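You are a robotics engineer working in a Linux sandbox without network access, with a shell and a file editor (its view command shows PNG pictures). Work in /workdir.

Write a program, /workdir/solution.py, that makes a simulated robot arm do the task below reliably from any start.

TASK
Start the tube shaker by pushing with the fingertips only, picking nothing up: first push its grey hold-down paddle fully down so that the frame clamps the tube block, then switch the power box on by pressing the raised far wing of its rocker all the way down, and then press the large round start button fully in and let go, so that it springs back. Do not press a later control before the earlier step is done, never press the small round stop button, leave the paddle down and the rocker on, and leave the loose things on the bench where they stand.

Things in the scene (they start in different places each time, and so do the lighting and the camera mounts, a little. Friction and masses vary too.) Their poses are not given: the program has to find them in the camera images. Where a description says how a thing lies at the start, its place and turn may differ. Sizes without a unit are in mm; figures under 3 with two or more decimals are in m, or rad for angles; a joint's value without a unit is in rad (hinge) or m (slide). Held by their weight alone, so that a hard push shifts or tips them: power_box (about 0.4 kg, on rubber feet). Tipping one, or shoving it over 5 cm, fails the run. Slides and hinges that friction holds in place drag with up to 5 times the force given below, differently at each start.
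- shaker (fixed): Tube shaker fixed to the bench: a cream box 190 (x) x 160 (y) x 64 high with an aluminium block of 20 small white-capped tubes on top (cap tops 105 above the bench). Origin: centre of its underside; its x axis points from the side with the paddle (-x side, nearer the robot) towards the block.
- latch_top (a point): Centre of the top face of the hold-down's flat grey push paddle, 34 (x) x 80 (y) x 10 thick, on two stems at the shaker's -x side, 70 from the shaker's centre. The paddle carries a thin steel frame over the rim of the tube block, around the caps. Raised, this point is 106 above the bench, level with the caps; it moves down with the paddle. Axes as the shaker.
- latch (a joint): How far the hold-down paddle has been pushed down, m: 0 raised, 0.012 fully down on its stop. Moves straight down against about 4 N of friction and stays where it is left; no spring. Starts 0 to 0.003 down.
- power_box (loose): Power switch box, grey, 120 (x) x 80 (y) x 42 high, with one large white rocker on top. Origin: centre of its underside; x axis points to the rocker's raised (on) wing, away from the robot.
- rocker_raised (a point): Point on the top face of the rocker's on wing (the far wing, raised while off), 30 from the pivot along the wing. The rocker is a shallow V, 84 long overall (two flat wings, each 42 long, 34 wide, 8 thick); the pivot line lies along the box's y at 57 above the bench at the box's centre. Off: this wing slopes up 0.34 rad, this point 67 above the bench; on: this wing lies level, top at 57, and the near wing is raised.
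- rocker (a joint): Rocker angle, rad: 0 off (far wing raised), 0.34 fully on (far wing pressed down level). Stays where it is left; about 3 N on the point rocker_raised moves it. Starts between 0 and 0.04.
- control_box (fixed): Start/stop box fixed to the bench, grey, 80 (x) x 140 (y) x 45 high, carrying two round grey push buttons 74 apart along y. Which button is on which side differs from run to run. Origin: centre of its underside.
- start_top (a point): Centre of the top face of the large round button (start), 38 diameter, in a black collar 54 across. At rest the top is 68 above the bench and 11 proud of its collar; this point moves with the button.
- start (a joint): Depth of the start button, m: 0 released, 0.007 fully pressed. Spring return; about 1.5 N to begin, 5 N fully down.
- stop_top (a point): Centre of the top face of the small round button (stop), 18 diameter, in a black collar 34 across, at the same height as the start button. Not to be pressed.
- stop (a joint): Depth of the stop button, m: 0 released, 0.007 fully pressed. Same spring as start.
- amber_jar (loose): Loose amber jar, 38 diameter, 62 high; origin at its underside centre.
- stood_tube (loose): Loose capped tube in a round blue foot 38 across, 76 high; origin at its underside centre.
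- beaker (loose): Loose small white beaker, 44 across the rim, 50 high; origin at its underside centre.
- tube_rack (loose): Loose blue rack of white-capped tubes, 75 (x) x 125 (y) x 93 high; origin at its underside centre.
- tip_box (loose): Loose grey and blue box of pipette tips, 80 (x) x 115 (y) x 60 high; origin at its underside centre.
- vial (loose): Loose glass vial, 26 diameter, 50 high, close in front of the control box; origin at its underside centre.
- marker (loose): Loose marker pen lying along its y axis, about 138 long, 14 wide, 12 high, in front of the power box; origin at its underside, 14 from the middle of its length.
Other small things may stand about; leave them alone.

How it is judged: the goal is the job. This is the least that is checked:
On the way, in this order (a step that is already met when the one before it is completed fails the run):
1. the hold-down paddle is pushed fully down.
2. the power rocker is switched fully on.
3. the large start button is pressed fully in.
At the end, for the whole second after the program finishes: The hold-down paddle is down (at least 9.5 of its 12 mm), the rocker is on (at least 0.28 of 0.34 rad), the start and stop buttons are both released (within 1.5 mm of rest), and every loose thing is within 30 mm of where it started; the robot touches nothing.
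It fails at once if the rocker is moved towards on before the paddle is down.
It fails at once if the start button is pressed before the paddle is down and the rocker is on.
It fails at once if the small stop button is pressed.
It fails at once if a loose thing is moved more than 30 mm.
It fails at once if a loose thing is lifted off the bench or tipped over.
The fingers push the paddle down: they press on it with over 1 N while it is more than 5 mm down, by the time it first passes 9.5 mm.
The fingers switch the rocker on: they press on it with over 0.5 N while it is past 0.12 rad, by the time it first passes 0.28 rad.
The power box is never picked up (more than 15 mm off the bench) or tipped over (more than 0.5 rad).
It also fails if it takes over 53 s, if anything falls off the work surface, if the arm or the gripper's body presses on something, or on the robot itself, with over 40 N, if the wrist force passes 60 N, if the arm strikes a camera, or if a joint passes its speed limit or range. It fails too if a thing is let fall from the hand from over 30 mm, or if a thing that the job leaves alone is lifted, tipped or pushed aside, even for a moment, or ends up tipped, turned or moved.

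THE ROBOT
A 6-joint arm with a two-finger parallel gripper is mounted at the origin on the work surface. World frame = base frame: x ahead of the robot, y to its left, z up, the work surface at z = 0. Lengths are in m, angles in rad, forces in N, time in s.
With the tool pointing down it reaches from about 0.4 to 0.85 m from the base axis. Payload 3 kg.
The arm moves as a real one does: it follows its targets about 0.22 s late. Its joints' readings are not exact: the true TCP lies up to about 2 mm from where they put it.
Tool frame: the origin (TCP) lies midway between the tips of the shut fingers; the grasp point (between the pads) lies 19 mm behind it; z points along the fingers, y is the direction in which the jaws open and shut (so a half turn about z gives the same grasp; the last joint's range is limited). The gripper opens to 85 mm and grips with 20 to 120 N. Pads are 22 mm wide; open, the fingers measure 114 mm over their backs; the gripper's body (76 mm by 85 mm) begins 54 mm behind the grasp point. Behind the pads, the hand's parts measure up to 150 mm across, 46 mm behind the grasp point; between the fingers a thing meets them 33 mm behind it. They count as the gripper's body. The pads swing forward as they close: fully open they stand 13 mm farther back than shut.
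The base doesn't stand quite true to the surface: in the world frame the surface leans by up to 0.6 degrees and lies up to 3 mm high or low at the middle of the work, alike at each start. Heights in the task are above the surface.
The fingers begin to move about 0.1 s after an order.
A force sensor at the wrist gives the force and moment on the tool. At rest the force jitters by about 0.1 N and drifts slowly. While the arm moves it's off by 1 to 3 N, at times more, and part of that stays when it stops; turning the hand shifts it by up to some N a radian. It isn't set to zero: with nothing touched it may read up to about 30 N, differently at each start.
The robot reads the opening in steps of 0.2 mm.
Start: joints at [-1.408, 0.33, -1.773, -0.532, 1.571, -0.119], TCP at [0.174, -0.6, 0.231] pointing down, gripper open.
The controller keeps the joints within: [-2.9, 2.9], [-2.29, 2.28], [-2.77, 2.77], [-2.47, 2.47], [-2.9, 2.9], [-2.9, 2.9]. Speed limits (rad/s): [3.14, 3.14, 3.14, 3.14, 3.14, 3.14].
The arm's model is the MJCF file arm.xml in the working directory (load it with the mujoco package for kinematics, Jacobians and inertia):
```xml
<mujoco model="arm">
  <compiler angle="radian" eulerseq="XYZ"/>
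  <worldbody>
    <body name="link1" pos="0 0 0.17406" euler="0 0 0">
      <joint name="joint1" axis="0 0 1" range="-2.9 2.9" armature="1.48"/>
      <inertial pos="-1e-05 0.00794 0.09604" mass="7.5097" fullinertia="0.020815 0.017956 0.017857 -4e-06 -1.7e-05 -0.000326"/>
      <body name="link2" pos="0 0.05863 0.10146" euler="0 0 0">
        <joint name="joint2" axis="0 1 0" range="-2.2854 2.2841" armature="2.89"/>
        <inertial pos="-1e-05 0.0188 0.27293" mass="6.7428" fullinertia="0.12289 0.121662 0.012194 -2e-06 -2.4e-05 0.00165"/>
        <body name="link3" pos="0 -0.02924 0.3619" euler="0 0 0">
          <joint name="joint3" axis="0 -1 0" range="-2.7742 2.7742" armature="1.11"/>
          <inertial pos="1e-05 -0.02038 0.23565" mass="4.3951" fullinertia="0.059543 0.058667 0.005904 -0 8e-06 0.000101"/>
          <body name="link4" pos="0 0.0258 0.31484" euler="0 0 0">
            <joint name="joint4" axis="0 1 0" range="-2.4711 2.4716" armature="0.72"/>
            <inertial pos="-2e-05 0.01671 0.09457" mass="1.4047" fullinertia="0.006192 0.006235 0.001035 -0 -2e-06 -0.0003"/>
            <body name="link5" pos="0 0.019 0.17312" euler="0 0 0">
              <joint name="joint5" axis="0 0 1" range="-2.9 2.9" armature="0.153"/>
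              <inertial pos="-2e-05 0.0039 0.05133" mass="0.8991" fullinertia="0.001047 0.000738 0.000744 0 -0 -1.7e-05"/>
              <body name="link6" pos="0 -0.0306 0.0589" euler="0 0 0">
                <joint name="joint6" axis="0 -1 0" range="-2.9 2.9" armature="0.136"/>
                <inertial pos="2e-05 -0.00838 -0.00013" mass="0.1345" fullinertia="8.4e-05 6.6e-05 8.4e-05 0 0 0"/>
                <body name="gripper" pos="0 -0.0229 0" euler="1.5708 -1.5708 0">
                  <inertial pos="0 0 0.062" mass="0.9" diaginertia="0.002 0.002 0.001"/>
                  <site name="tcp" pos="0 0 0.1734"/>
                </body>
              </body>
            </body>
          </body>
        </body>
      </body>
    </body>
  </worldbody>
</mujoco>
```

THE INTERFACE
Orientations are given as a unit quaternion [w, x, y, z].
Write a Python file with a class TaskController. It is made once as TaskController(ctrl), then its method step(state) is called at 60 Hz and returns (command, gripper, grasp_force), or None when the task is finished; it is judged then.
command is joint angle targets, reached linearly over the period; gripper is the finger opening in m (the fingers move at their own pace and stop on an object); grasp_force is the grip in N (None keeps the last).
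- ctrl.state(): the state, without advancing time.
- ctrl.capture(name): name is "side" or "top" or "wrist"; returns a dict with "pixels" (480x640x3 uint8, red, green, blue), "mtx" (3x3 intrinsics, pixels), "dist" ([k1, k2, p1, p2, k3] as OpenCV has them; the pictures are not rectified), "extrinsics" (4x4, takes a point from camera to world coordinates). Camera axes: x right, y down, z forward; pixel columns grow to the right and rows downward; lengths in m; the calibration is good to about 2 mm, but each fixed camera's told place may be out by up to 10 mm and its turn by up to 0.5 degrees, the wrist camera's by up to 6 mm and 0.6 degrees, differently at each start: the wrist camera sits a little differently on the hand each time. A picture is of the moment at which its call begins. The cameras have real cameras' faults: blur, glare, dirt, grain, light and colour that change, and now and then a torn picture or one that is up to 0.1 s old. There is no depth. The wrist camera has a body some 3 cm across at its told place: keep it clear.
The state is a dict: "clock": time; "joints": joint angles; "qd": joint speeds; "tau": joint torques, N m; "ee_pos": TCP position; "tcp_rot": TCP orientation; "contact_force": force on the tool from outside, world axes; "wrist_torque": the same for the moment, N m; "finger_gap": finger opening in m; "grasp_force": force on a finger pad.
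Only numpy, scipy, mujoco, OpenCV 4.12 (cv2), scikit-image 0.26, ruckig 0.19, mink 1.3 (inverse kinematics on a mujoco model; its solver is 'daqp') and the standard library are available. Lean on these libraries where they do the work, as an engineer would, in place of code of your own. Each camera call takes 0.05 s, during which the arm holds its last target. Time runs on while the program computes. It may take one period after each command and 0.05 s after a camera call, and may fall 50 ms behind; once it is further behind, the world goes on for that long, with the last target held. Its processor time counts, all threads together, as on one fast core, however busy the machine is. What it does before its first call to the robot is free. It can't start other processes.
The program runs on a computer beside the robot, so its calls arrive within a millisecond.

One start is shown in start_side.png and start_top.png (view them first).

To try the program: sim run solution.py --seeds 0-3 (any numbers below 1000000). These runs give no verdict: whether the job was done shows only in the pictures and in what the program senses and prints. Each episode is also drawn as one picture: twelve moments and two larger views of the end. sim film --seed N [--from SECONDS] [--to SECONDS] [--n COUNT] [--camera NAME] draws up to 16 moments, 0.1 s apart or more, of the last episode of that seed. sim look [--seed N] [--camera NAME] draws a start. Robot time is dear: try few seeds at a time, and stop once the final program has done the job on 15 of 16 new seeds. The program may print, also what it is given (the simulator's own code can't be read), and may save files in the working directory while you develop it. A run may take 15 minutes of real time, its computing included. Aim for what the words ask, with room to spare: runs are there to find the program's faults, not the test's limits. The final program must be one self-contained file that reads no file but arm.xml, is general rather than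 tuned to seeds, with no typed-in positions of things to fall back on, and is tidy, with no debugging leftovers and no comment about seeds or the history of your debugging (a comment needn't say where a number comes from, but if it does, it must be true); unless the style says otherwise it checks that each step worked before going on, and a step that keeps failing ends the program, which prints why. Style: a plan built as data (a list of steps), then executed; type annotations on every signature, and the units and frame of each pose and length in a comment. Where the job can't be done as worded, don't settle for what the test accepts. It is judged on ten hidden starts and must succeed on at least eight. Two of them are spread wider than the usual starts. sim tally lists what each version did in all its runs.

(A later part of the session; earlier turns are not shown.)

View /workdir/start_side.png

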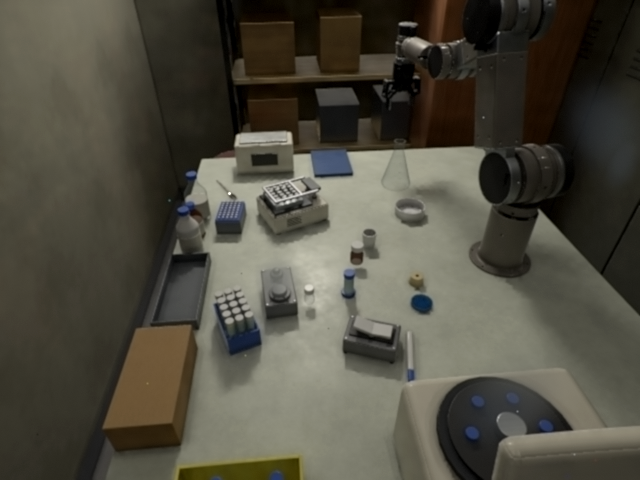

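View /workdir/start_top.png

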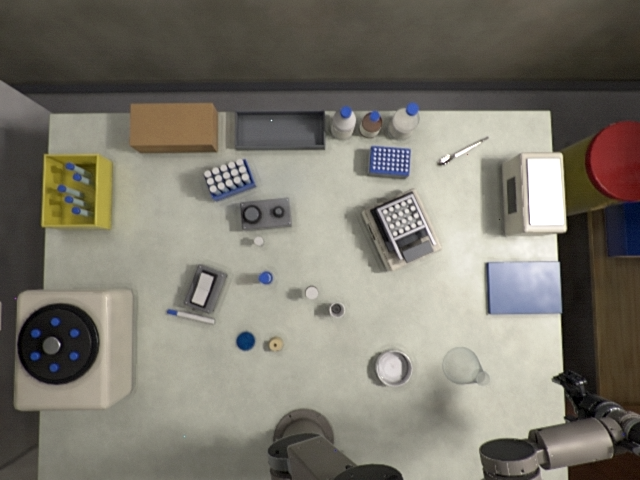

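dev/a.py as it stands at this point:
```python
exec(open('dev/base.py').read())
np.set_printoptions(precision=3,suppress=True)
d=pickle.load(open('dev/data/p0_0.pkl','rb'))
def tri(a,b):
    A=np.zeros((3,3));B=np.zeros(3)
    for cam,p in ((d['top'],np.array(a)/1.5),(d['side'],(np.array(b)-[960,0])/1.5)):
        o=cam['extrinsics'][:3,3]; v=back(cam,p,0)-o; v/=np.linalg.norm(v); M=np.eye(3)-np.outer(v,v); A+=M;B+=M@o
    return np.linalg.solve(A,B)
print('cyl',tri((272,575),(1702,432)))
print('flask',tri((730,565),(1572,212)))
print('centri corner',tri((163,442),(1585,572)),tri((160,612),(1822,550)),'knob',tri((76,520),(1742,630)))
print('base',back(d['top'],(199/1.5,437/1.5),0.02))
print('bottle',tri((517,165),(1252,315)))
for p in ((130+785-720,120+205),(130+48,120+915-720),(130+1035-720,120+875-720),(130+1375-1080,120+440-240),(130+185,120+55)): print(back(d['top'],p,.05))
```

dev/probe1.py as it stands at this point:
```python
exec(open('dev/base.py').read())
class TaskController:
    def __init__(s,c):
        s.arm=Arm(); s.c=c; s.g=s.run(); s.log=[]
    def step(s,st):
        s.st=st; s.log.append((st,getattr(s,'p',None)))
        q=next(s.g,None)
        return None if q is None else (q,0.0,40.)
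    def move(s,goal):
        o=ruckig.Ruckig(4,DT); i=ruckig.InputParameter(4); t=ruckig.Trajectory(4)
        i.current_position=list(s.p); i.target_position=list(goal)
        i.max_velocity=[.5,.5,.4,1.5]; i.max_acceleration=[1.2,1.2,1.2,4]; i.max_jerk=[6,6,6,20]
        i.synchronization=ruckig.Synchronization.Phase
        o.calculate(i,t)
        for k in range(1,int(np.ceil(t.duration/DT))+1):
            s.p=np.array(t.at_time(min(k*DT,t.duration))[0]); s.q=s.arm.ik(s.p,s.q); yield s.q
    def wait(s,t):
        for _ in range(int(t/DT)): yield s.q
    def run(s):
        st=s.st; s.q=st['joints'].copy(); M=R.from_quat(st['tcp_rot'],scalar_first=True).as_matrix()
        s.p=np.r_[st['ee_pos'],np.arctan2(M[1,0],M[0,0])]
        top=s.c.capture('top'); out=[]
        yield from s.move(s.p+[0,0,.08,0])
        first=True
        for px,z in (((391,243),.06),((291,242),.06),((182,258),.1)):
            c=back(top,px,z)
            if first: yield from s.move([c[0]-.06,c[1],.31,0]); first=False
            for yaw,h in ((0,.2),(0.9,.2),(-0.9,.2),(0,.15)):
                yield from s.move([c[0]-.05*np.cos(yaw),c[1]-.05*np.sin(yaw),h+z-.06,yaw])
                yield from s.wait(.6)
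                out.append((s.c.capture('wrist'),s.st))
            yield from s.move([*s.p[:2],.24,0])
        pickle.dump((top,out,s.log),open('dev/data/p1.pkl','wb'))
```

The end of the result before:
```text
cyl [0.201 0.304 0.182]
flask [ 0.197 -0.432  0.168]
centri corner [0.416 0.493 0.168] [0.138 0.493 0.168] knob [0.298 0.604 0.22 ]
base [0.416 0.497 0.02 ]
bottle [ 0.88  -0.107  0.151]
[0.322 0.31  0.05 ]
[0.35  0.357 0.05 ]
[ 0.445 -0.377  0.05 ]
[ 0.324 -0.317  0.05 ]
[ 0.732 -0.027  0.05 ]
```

```bash
cd /workdir; (for s in $(seq 140 219); do f=$(sim look --seed $s --camera top | awk '{print $2}'); mv $f dev/looks/top_$s.png; done) 
cat > dev/vis.py <<'E'
from __future__ import annotations
from dataclasses import dataclass
import cv2, numpy as np
Array=np.ndarray
def slab(x0,x1,y,z):
    return np.array([[x0,-y,z],[x1,-y,z],[x1,y,z],[x0,y,z]])*1e-3
def disc(x,y,d,z):
    a=np.linspace(0,2*np.pi,32,endpoint=False)
    return np.column_stack([x+d/2*np.cos(a),y+d/2*np.sin(a),np.full(32,z)])*1e-3
@dataclass(frozen=True)
class Device:
    name:str; height:float; surround:int; faces:tuple; turn:float
D,G,Wh=40,120,230
SHAKER=Device('shaker',.105,200,((slab(-43,87,65,72),D),(slab(-74,79,54,103),G),(slab(-11,71,45.5,103),D),
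   (slab(-75,-43,45.5,103),200),(slab(-43,-19,45.5,103),D),(slab(-87,-53,40,105),G),
   *((disc(30+21.7*(i-1.5),18.2*(j-2),12.5,105),Wh) for i in range(4) for j in range(5))),np.pi/2)
POWER=Device('power',.057,200,((slab(-60,60,40,42),G),(slab(-49,49,23,46),D),
   (np.array([[-42,-17,57],[0,-17,57],[39.6,-17,71],[39.6,17,71],[0,17,57],[-42,17,57]])*1e-3,Wh)),np.pi/2)
CONTROL=Device('control',.057,200,((slab(-40,40,70,45),G),(disc(0,37,54,57),D),(disc(0,-37,34,57),D),(disc(0,37,38,68),G),(disc(0,-37,18,68),G)),np.pi)
def rot2(a): return np.array([[np.cos(a),-np.sin(a)],[np.sin(a),np.cos(a)]])
def edge_field(im,floor):
    s=cv2.GaussianBlur(im.astype('f4'),(0,0),0.8)
    g=np.dstack([cv2.Sobel(s,cv2.CV_32F,1,0,scale=1/8),cv2.Sobel(s,cv2.CV_32F,0,1,scale=1/8)])
    return g/np.sqrt((g*g).sum(2,keepdims=True)+floor**2)
def rectify(pic,c,half,z,res):
    ax=[c[k]+res*np.arange(-round(half[k]/res),round(half[k]/res)+1) for k in (0,1)]
    E=np.linalg.inv(pic['extrinsics'])
    plane=np.array([[res,0,ax[0][0]],[0,res,ax[1][0]],[0,0,z],[0,0,1]])
    H=E[:3]@plane
    m=cv2.initUndistortRectifyMap(pic['mtx'],pic['dist'],np.linalg.inv(H),np.eye(3),(len(ax[0]),len(ax[1])),cv2.CV_32FC1)
    g=np.log(cv2.cvtColor(pic['pixels'],cv2.COLOR_RGB2GRAY).astype('f4')+20)
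    return cv2.remap(g,*m,cv2.INTER_LINEAR,borderMode=cv2.BORDER_REPLICATE)
def template(dev,yaw,eye,res,n):
    S=4
    im=np.full(((2*n+1)*S,)*2,dev.surround,np.uint8)
    for P,sh in dev.faces:
        xy=P[:,:2]@rot2(yaw).T
        xy=eye[:2]+(xy-eye[:2])*((eye[2]-dev.height)/(eye[2]-P[:,2:]))
        cv2.fillPoly(im,[np.round((xy/res+n+.5)*S-.5).astype('i4')],sh)
    im=cv2.resize(im,(2*n+1,)*2,interpolation=cv2.INTER_AREA)
    t=edge_field(im,25.)
    return t/np.linalg.norm(t,axis=2).sum()
def match(dev,pic,c,half,yaws,res,floor=.02):
    c=np.array(c)
    n=int(max(np.linalg.norm(P[:,:2],axis=1).max() for P,_ in dev.faces)/res)+4
    f=edge_field(rectify(pic,c,np.array(half)+n*res,dev.height,res),floor)
    eye=pic['extrinsics'][:3,3]-[*c,0]
    sc=np.array([cv2.matchTemplate(f,template(dev,y,eye,res,n).astype('f4'),cv2.TM_CCORR) for y in yaws])
    best=sc.max(0); out=[]
    for _ in range(2):
        r,k=np.unravel_index(best.argmax(),best.shape)
        out.append(np.r_[c+res*(np.array([k,r])-(np.array(best.shape[::-1])-1)/2),yaws[sc[:,r,k].argmax()],best[r,k]])
        cv2.circle(best,(int(k),int(r)),int(.03/res if res>.001 else .006/res),-1,-1)
    return out
E
cat > dev/a.py <<'E'
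exec(open('dev/vis.py').read())
import pickle,glob,time
cv2.setNumThreads(1)
np.set_printoptions(precision=3,suppress=True,linewidth=200)
top=pickle.load(open('dev/data/p0_0.pkl','rb'))['top']
A=[]
for f in sorted(glob.glob('dev/looks/top_*.png')):
    top['pixels']=cv2.imread(f)[...,::-1].copy(); t=time.process_time()
    r=[match(d,top,(.55,0),(.3,.52),np.arange(-d.turn,d.turn,.08),.0025) for d in (SHAKER,POWER,CONTROL)]
    A.append(r)
print(time.process_time()-t)
A=np.array(A); np.save('dev/A.npy',A)
for k in range(3):
    a=A[:,k]; print(a[:,0].min(0),a[:,0].max(0),'second',a[:,1,3].max()); m=a[:,0,3]-a[:,1,3]; i=np.argsort(m)[:5]; print(i+100,m[i]); print(a[i].reshape(5,-1))
c=A[:,2,0]; s=c[:,:2]+.037*np.c_[-np.sin(c[:,2]),np.cos(c[:,2])]; print(s[np.argsort(-s[:,1])[:8]])
top,out,log=pickle.load(open('dev/data/p1.pkl','rb'))
for j,d in enumerate((POWER,CONTROL,SHAKER)):
    c=match(d,top,(.55,0),(.3,.52),np.arange(-d.turn,d.turn,.08),.0025)[0]; print(d.name,c)
    for cam,s in out[4*j:4*j+4]:
        t=time.process_time();print(*match(d,cam,c[:2],(.035,.035),c[2]+np.arange(-.12,.121,.02),.0008),time.process_time()-t)
E
python dev/a.py
```

```text
1.5395749639999963
[ 0.338 -0.403 -1.251  0.313] [0.73  0.39  1.549 0.778] second 0.5033629536628723
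[218 125 195 177 133] [0.004 0.008 0.011 0.035 0.038]
[[ 0.505  0.36  -0.051  0.321  0.545  0.335  1.549  0.317]
 [ 0.73  -0.2   -1.251  0.313  0.508  0.268 -0.291  0.305]
 [ 0.645  0.285  1.389  0.376  0.63   0.325 -0.211  0.365]
 [ 0.505  0.268  1.549  0.343  0.483  0.292 -0.051  0.308]
 [ 0.465  0.35   0.349  0.348  0.73   0.185  1.389  0.31 ]]
[ 0.358 -0.432 -1.411  0.462] [0.703 0.41  1.469 0.864] second 0.5888145565986633
[143 151 148 189 178] [0.002 0.009 0.013 0.014 0.017]
[[ 0.53   0.     1.389  0.462  0.43   0.278  0.109  0.461]
 [ 0.545  0.348  0.029  0.479  0.415 -0.28   1.469  0.469]
 [ 0.495 -0.27  -0.371  0.557  0.7    0.225  1.389  0.544]
 [ 0.66  -0.138 -0.211  0.506  0.365 -0.29   1.469  0.492]
 [ 0.363 -0.275 -0.371  0.559  0.74   0.245  1.469  0.542]]
[ 0.318 -0.383 -3.142  0.492] [0.723 0.43  3.098 0.905] second 0.5992443561553955
[103 132 211 214 184] [0.    0.    0.002 0.012 0.014]
[[ 0.552  0.19   0.058  0.584  0.623 -0.055  1.738  0.583]
 [ 0.468  0.288 -2.822  0.492  0.595 -0.005 -1.462  0.492]
 [ 0.543 -0.29   1.658  0.516  0.453  0.27  -0.022  0.514]
 [ 0.608 -0.173  2.538  0.531  0.495  0.3   -1.942  0.518]
 [ 0.403 -0.32  -3.142  0.548  0.483  0.052 -1.702  0.534]]
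[[0.572 0.467]
 [0.521 0.397]
 [0.493 0.387]
 [0.475 0.379]
 [0.407 0.379]
 [0.591 0.356]
 [0.367 0.35 ]
 [0.418 0.341]]
power [ 0.535 -0.238  0.429  0.812]
[ 0.54  -0.25   0.449  0.832] [ 0.545 -0.247  0.449  0.609] 0.08143375200000946
[ 0.538 -0.254  0.449  0.832] [ 0.529 -0.258  0.449  0.548] 0.07937798000000384
[ 0.545 -0.249  0.449  0.839] [ 0.552 -0.246  0.449  0.6  ] 0.07851077000000828
[ 0.54  -0.25   0.449  0.79 ] [ 0.545 -0.247  0.449  0.602] 0.08016849799997772
control [0.543 0.045 2.858 0.803]
[0.547 0.035 2.838 0.79 ] [0.545 0.029 2.838 0.459] 0.08762982100000727
[0.545 0.031 2.838 0.782] [0.543 0.025 2.838 0.464] 0.08915787400002273
[0.551 0.035 2.838 0.804] [0.556 0.032 2.738 0.506] 0.08965818499999045
[0.547 0.035 2.838 0.779] [0.552 0.033 2.738 0.495] 0.08901020299998663
shaker [ 0.498  0.333 -0.051  0.592]
[ 0.503  0.322 -0.071  0.725] [ 0.504  0.34  -0.051  0.514] 0.15241034300001388
[ 0.502  0.318 -0.071  0.653] [ 0.502  0.336 -0.051  0.464] 0.14979368100000556
[ 0.507  0.323 -0.051  0.735] [ 0.508  0.341 -0.051  0.464] 0.14668736600000898
[ 0.503  0.321 -0.051  0.636] [ 0.504  0.34  -0.071  0.466] 0.14683720600001493
```

```bash
cd /workdir; cat > dev/b.py <<'E'
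exec(open('dev/vis.py').read())
import pickle,glob,time,sys
from multiprocessing import Pool
cv2.setNumThreads(1)
np.set_printoptions(precision=3,suppress=True,linewidth=200)
top=pickle.load(open('dev/data/p0_0.pkl','rb'))['top']
def draw(dev,yaw,eye,res):
    S=4
    n=int(max(np.linalg.norm(P[:,:2],axis=1).max() for P,_ in dev.faces)/res)+4
    im=np.full(((2*n+1)*S,)*2,dev.surround,np.uint8); mk=np.zeros_like(im)
    for P,sh in dev.faces:
        xy=P[:,:2]@rot2(yaw).T
        xy=eye[:2]+(xy-eye[:2])*((eye[2]-dev.height)/(eye[2]-P[:,2:]))
        pp=[np.round((xy/res+n+.5)*S-.5).astype('i4')]
        cv2.fillPoly(im,pp,sh); cv2.fillPoly(mk,pp,1)
    return cv2.resize(im,(2*n+1,)*2,interpolation=cv2.INTER_AREA),cv2.dilate(cv2.resize(mk,(2*n+1,)*2),np.ones((5,5))),n
def m2(dev,pic,floor,tf,mode,res=.0025):
    c=np.array([.55,0]); half=(.3,.52); yaws=np.arange(-dev.turn,dev.turn,.08)
    eye=pic['extrinsics'][:3,3]-[*c,0]
    n=draw(dev,0,eye,res)[2]
    I=rectify(pic,c,np.array(half)+n*res,dev.height,res); f=edge_field(I,floor); en=(f*f).sum(2)
    sc=[]
    for y in yaws:
        im,mk,_=draw(dev,y,eye,res); t=edge_field(im,tf).astype('f4')
        if mode==0: s=cv2.matchTemplate(f,t,cv2.TM_CCORR_NORMED)
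        else: s=cv2.matchTemplate(f,t,cv2.TM_CCORR)/np.sqrt((t*t).sum()*(cv2.matchTemplate(en,mk.astype('f4'),cv2.TM_CCORR)+1e-3))
        sc.append(s)
    sc=np.array(sc); best=sc.max(0); out=[]
    for _ in range(2):
        r,k=np.unravel_index(best.argmax(),best.shape)
        out.append(np.r_[c+res*(np.array([k,r])-(np.array(best.shape[::-1])-1)/2),yaws[sc[:,r,k].argmax()],best[r,k]])
        cv2.circle(best,(int(k),int(r)),int(.05/res),-1,-1)
    return out
def one(a):
    f,args=a
    top['pixels']=cv2.imread(f)[...,::-1].copy()
    return [m2(d,top,*args) for d in (SHAKER,POWER,CONTROL)]
if __name__=='__main__':
  with Pool(4) as p:
    for args in ((.02,25,1),(.06,25,0),(.06,25,1),(.2,60,1)):
        A=np.array(p.map(one,[(f,args) for f in sorted(glob.glob('dev/looks/top_*.png'))]))
        print(args)
        for k in range(3):
            a=A[:,k]; m=a[:,0,3]-a[:,1,3]; i=np.argsort(m)[:6]; print(a[:,0].min(0),a[:,0].max(0),'second %.2f'%a[:,1,3].max(),i+100,m[i],np.median(m))
E
time OMP_NUM_THREADS=1 python dev/b.py
```

```text
(0.02, 25, 1)
[ 0.338 -0.403 -1.251  0.325] [0.73  0.39  1.549 0.751] second 0.40 [195 167 133 218 110 177] [0.002 0.022 0.032 0.034 0.035 0.056] 0.28259164094924927
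[ 0.283 -0.52  -1.411  0.475] [0.703 0.51  0.669 0.813] second 0.58 [178 123 182 209 108 143] [0.003 0.006 0.012 0.018 0.023 0.027] 0.15384989976882935
[ 0.273 -0.383 -3.142  0.427] [0.72  0.43  3.098 0.818] second 0.58 [120 106 103 184 149 194] [0.    0.001 0.002 0.003 0.005 0.007] 0.13479962944984436
(0.06, 25, 0)
[ 0.338 -0.383 -1.251  0.261] [0.755 0.39  1.549 0.7  ] second 0.37 [133 167 216 218 110 177] [0.01  0.011 0.018 0.029 0.032 0.038] 0.26884809881448746
[ 0.358 -0.432 -0.691  0.378] [0.703 0.408 1.389 0.741] second 0.47 [143 187 138 102 151 178] [0.006 0.025 0.03  0.032 0.039 0.044] 0.18944643437862396
[ 0.258 -0.383 -3.142  0.38 ] [0.8   0.43  3.098 0.775] second 0.55 [184 189 187 103 132 117] [0.    0.003 0.014 0.015 0.015 0.018] 0.131135493516922
(0.06, 25, 1)
[ 0.338 -0.39  -1.251  0.313] [0.755 0.39  1.549 0.793] second 0.41 [167 110 133 218 177 216] [0.007 0.014 0.015 0.024 0.03  0.042] 0.2987234443426132
[ 0.283 -0.432 -0.691  0.465] [0.703 0.495 0.669 0.857] second 0.60 [189 137 152 205 201 143] [0.001 0.007 0.012 0.013 0.022 0.022] 0.1887827217578888
[ 0.318 -0.385 -3.142  0.456] [0.72  0.49  3.098 0.875] second 0.61 [184 132 146 214 211 187] [0.004 0.009 0.014 0.014 0.027 0.032] 0.158594012260437
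(0.2, 60, 1)
[ 0.338 -0.408 -1.251  0.323] [0.755 0.39  1.389 0.813] second 0.41 [177 218 133 216 212 110] [0.002 0.004 0.009 0.01  0.018 0.02 ] 0.30220451951026917
[ 0.298 -0.432 -0.691  0.452] [0.703 0.485 0.669 0.882] second 0.55 [143 138 201 147 137 151] [0.025 0.091 0.106 0.119 0.123 0.127] 0.2572229653596878
[ 0.318 -0.383 -3.142  0.466] [0.718 0.49  3.098 0.871] second 0.64 [149 146 132 184 193 187] [0.003 0.008 0.028 0.03  0.03  0.045] 0.15513111650943756

real	3m46.789s
user	14m6.042s
sys	0m0.400s
```

```bash
cd /workdir; cat > dev/a.py <<'E'
import cv2,numpy as np
ims=[]
for s in (167,110,133,218,177,216,143,138,184,132,146,149):
    im=cv2.resize(cv2.imread(f'dev/looks/top_{s}.png')[130:350,130:490],None,fx=1.7,fy=1.7,interpolation=cv2.INTER_CUBIC); cv2.putText(im,str(s),(5,20),0,.7,(0,0,255),2); ims.append(im)
cv2.imwrite('dev/v0.png',np.vstack([np.hstack(ims[3*i:3*i+3]) for i in range(4)]))
E
python dev/a.py
```

View /workdir/dev/v0.png

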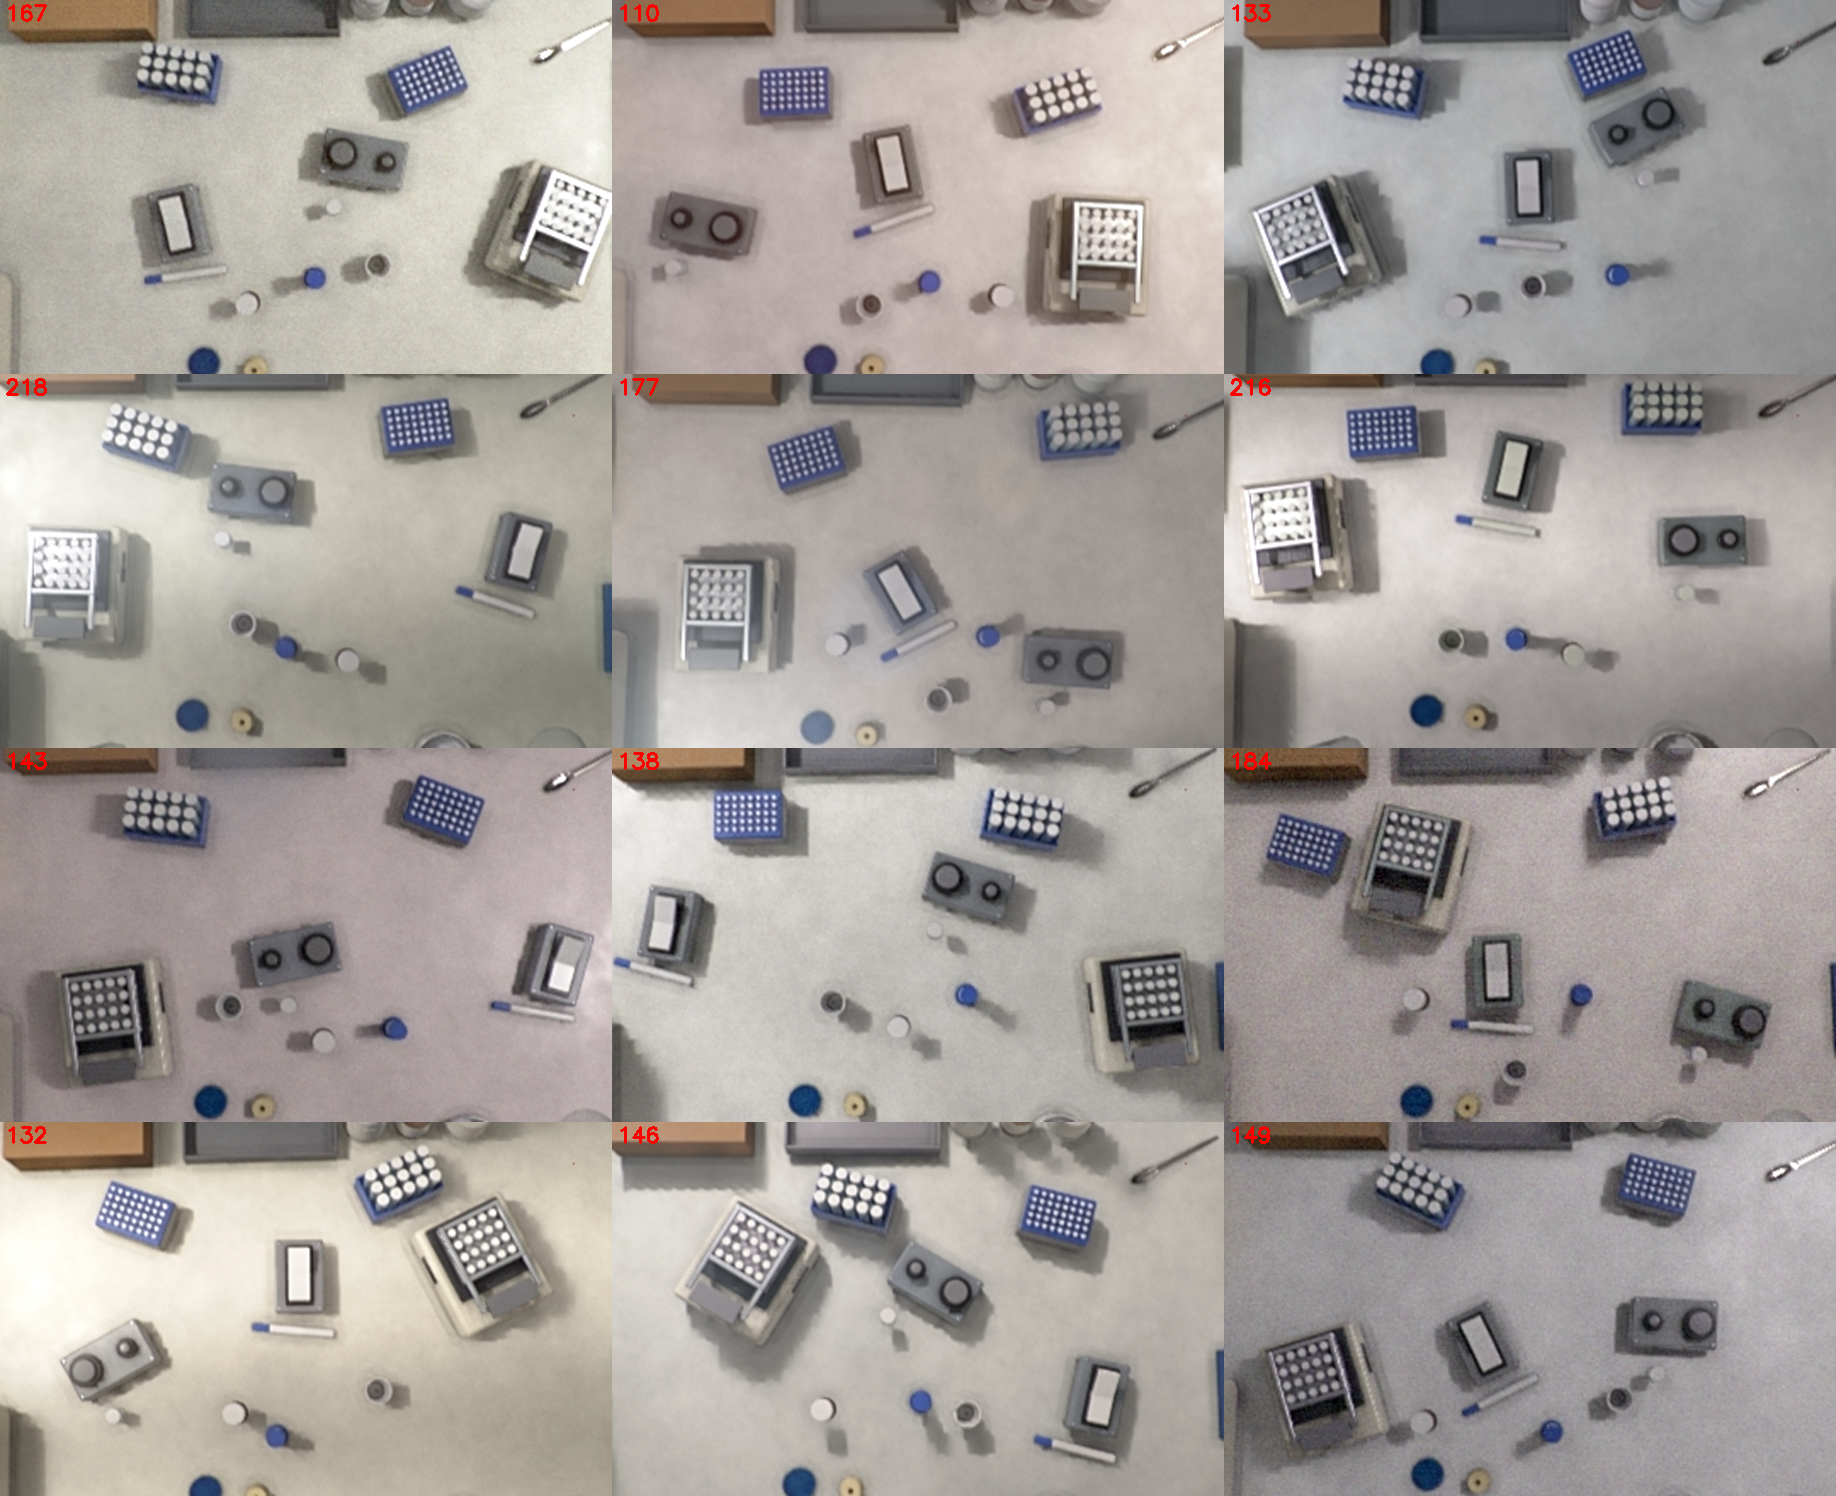

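```bash
cd /workdir; cat > dev/vis.py <<'E'
from __future__ import annotations
from dataclasses import dataclass
import cv2, numpy as np
from skimage.feature import peak_local_max
Array=np.ndarray
def slab(x0,x1,y,z0,z1,sh,ss):
    return np.array([[x0,-y,z1],[x1,-y,z1],[x1,y,z1],[x0,y,z1]])*1e-3,z0*1e-3,sh,ss
def disc(x,y,d,z0,z1,sh,ss):
    a=np.linspace(0,2*np.pi,24,endpoint=False)
    return np.column_stack([x+d/2*np.cos(a),y+d/2*np.sin(a),np.full(24,z1)])*1e-3,z0*1e-3,sh,ss
def bar(x0,x1,y0,y1,z0,z1,sh,ss):
    return np.array([[x0,y0,z1],[x1,y0,z1],[x1,y1,z1],[x0,y1,z1]])*1e-3,z0*1e-3,sh,ss
@dataclass(frozen=True)
class Device:
    name:str; height:float; faces:tuple; flips:tuple
D,G,L,Wh=40,110,190,230
def shaker(zf=102,blk=80,fr=170):
  return Device('shaker',.105,(slab(-43,87,65,64,72,D,D),slab(-15,75,50,72,96,blk,D),
   *(disc(30+21.7*(i-1.5),18.2*(j-2),12.5,105,105,Wh,Wh) for i in range(4) for j in range(5)),
   bar(-74,79,45.5,54,zf,zf,fr,fr),bar(-74,79,-54,-45.5,zf,zf,fr,fr),slab(71,79,54,zf,zf,fr,fr),slab(-19,-11,54,zf,zf,fr,fr),
   slab(-87,-53,40,95,105,G,D)),(0,))
SHAKER=shaker()
POWER=Device('power',.057,(slab(-60,60,40,4,42,G,G),slab(-49,49,23,42,46,D,D),slab(-42,0,17,57,57,Wh,Wh),
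   (np.array([[0,-17,57],[39.6,-17,71],[39.6,17,71],[0,17,57]])*1e-3,.071,Wh,Wh)),(0,))
CONTROL=Device('control',.057,(slab(-40,40,70,0,45,G,G),disc(0,37,54,45,57,D,D),disc(0,-37,34,45,57,D,D),disc(0,37,38,68,68,G,D),disc(0,-37,18,68,68,G,D)),(0,np.pi))
def rot2(a): return np.array([[np.cos(a),-np.sin(a)],[np.sin(a),np.cos(a)]])
def edge_field(s,floor):
    s=cv2.GaussianBlur(s.astype('f4'),(0,0),0.8)
    g=np.dstack([cv2.Sobel(s,cv2.CV_32F,1,0,scale=1/8),cv2.Sobel(s,cv2.CV_32F,0,1,scale=1/8)])
    return g/np.sqrt((g*g).sum(2,keepdims=True)+np.float32(floor**2))
def rectify(pic,c,half,z,res):
    E=np.linalg.inv(pic['extrinsics'])
    plane=np.array([[res,0,c[0]-res*half[0]],[0,res,c[1]-res*half[1]],[0,0,z],[0,0,1]])
    m=cv2.initUndistortRectifyMap(pic['mtx'],pic['dist'],np.linalg.inv(E[:3]@plane),np.eye(3),(int(2*half[0]+1),int(2*half[1]+1)),cv2.CV_32FC1)
    g=np.log(cv2.cvtColor(pic['pixels'],cv2.COLOR_RGB2GRAY).astype('f4')+20)
    return cv2.remap(g,*m,cv2.INTER_LINEAR,borderMode=cv2.BORDER_REPLICATE)
def draw(dev,yaw,eye,res,n):
    im=np.full((3*(2*n+1),)*2,L,np.uint8); mk=np.zeros_like(im)
    for P,z0,sh,ss in dev.faces:
        xy=P[:,:2]@rot2(yaw).T-eye[:2]
        top,foot=(np.round((eye[:2]+xy*(eye[2]-dev.height)/(eye[2]-z))/res*3+3*n+1).astype('i4') for z in (P[:,2:],np.minimum(P[:,2:],z0)))
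        h=cv2.convexHull(np.vstack([top,foot]))
        cv2.fillConvexPoly(im,h,ss);cv2.fillConvexPoly(mk,h,1); cv2.fillConvexPoly(im,top,sh)
    return cv2.resize(im,(2*n+1,)*2,interpolation=cv2.INTER_AREA),cv2.dilate(mk[1::3,1::3].astype('f4'),np.ones((3,3)))
def match(dev,pic,c,half,yaws,res,floor=.1,tf=40,K=1):
    c=np.array(c); half=np.round(np.array(half)/res).astype(int)
    n=int(max(np.linalg.norm(P[0][:,:2],axis=1).max() for P in dev.faces)/res)+4
    f=edge_field(rectify(pic,c,half+n,dev.height,res),floor); en=(f*f).sum(2)
    eye=pic['extrinsics'][:3,3]-[*c,0]
    sc=[]
    for y in yaws:
        im,mk=draw(dev,y,eye,res,n); t=edge_field(im,tf)
        sc.append(cv2.matchTemplate(f,t,cv2.TM_CCORR)/np.sqrt((t*t).sum()*(cv2.matchTemplate(en,mk,cv2.TM_CCORR)+.02*mk.sum())))
    sc=np.array(sc); best=sc.max(0)
    return [np.r_[c+res*(np.array([k,r])-half),yaws[sc[:,r,k].argmax()],best[r,k]] for r,k in peak_local_max(best,min_distance=max(1,int(.012/res)),num_peaks=K,exclude_border=False)]
def survey(d,pic,floor=.1,tf=40):
    yaws=np.concatenate([f+np.arange(-1.1,1.11,.1) for f in d.flips])
    C=match(d,pic,(.55,0),(.3,.52),yaws,.004,floor,tf,K=8)
    F=[match(d,pic,c[:2],(.012,.012),c[2]+np.arange(-.12,.121,.04),.002,floor,tf)[0] for c in C]
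    o=np.argsort([-f[3] for f in F]); F=[np.r_[F[i],i] for i in o]
    return F[0],next((f for f in F if np.linalg.norm(f[:2]-F[0][:2])>.05),F[0]*0)
E
cat > dev/b.py <<'E'
exec(open('dev/vis.py').read())
import pickle,glob,time,sys
from multiprocessing import Pool
cv2.setNumThreads(1)
np.set_printoptions(precision=3,suppress=True,linewidth=200)
top=pickle.load(open('dev/data/p0_0.pkl','rb'))['top']
def one(a):
    f,args=a
    top['pixels']=cv2.imread(f)[...,::-1].copy()
    return [survey(d,top,*args) for d in (SHAKER,POWER,CONTROL)]
if __name__=='__main__':
  t=time.process_time(); one(('dev/looks/top_100.png',())); print(time.process_time()-t)
  with Pool(4) as p:
    for args in ((.04,25),(.1,40)):
        A=np.array(p.map(one,[(f,args) for f in sorted(glob.glob('dev/looks/top_*.png'))]))
        print(args); np.save('dev/A.npy',A)
        for k in range(3):
            a=A[:,k]; m=a[:,0,3]-a[:,1,3]; i=np.argsort(m)[:6]; print(a[:,0].min(0),a[:,0].max(0),'second %.2f'%a[:,1,3].max(),i+100,m[i],np.median(m),np.bincount(a[:,0,4].astype(int)))
E
time OMP_NUM_THREADS=1 python dev/b.py
```

```text
0.9993708729999999
(0.04, 25)
[ 0.336 -0.412 -0.56   0.413  0.   ] [0.696 0.392 0.6   0.851 7.   ] second 0.40 [167 212 216 125 195 177] [0.143 0.176 0.178 0.211 0.243 0.255] 0.474491223692894 [115   1   2   0   1   0   0   1]
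[ 0.358 -0.432 -0.66   0.527  0.   ] [0.704 0.406 0.7   0.824 5.   ] second 0.54 [182 130 212 215 174 102] [0.118 0.119 0.143 0.171 0.171 0.185] 0.339035227894783 [109   4   1   2   3   1]
[ 0.318 -0.382 -1.22   0.439  0.   ] [0.718 0.428 4.362 0.868 7.   ] second 0.57 [214 194 106 132 198 129] [0.004 0.022 0.039 0.041 0.049 0.051] 0.22927053272724152 [115   0   1   0   3   0   0   1]
(0.1, 40)
[ 0.336 -0.41  -0.56   0.452  0.   ] [0.696 0.392 0.6   0.876 3.   ] second 0.41 [167 125 212 216 177 195] [0.194 0.216 0.228 0.234 0.268 0.281] 0.4977474957704544 [115   2   2   1]
[ 0.356 -0.432 -0.68   0.587  0.   ] [0.702 0.406 0.7   0.838 3.   ] second 0.50 [212 182 130 215 204 174] [0.174 0.213 0.218 0.242 0.25  0.253] 0.3846471458673477 [119   0   0   1]
[ 0.318 -0.382 -0.6    0.425  0.   ] [0.718 0.428 3.782 0.867 7.   ] second 0.58 [153 100 198 194 132 106] [0.014 0.03  0.031 0.032 0.047 0.063] 0.23210032284259796 [115   0   0   4   0   0   0   1]

real	1m3.511s
user	3m52.376s
sys	0m0.984s
```

```bash
cd /workdir; cat > dev/a.py <<'E'
import cv2,numpy as np,pickle
np.set_printoptions(precision=3,suppress=True,linewidth=200)
A=np.load('dev/A.npy'); top=pickle.load(open('dev/data/p0_0.pkl','rb'))['top']; E=np.linalg.inv(top['extrinsics'])
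a=A[:,2]; m=a[:,0,3]-a[:,1,3]; I=list(np.argsort(m)[:8])+list(np.where(a[:,0,4]>0)[0][:4])
ims=[]
for i in I:
    s=i+100; im=cv2.imread(f'dev/looks/top_{s}.png'); print(s,a[i].ravel())
    for j,col in ((0,(0,255,0)),(1,(0,0,255))):
        c=a[i,j]; P=np.array([[c[0]-.037*np.sin(c[2]),c[1]+.037*np.cos(c[2]),.068],[c[0]+.037*np.sin(c[2]),c[1]-.037*np.cos(c[2]),.068]])
        uv=cv2.projectPoints(P,cv2.Rodrigues(E[:3,:3])[0],E[:3,3],top['mtx'],top['dist'])[0].reshape(2,2).round().astype(int)
        cv2.circle(im,uv[0],2,col,-1); cv2.circle(im,uv[1],1,col,-1)
    im=cv2.resize(im[130:350,130:490],None,fx=1.7,fy=1.7,interpolation=cv2.INTER_CUBIC); cv2.putText(im,str(s),(5,20),0,.7,(0,0,255),2); ims.append(im)
cv2.imwrite('dev/v0.png',np.vstack([np.hstack(ims[3*i:3*i+3]) for i in range(4)]))
E
python dev/a.py
```

View /workdir/dev/v0.png

```text
153 [ 0.57  -0.294  0.6    0.476  0.     0.56  -0.228  2.862  0.462  5.   ]
100 [0.59  0.298 2.742 0.484 0.    0.608 0.244 1.02  0.454 4.   ]
198 [0.632 0.256 2.342 0.511 0.    0.632 0.204 0.82  0.48  1.   ]
194 [0.392 0.248 1.22  0.493 3.    0.372 0.294 2.762 0.461 0.   ]
132 [0.468 0.312 0.32  0.428 7.    0.712 0.262 2.782 0.381 0.   ]
106 [0.412 0.292 0.2   0.425 3.    0.726 0.212 3.142 0.363 0.   ]
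146 [ 0.594 -0.038  2.562  0.573  3.     0.542 -0.086 -1.1    0.498  4.   ]
128 [ 0.672  0.262  2.742  0.636  0.     0.636  0.196 -0.58   0.545  1.   ]
106 [0.412 0.292 0.2   0.425 3.    0.726 0.212 3.142 0.363 0.   ]
132 [0.468 0.312 0.32  0.428 7.    0.712 0.262 2.782 0.381 0.   ]
146 [ 0.594 -0.038  2.562  0.573  3.     0.542 -0.086 -1.1    0.498  4.   ]
194 [0.392 0.248 1.22  0.493 3.    0.372 0.294 2.762 0.461 0.   ]
```

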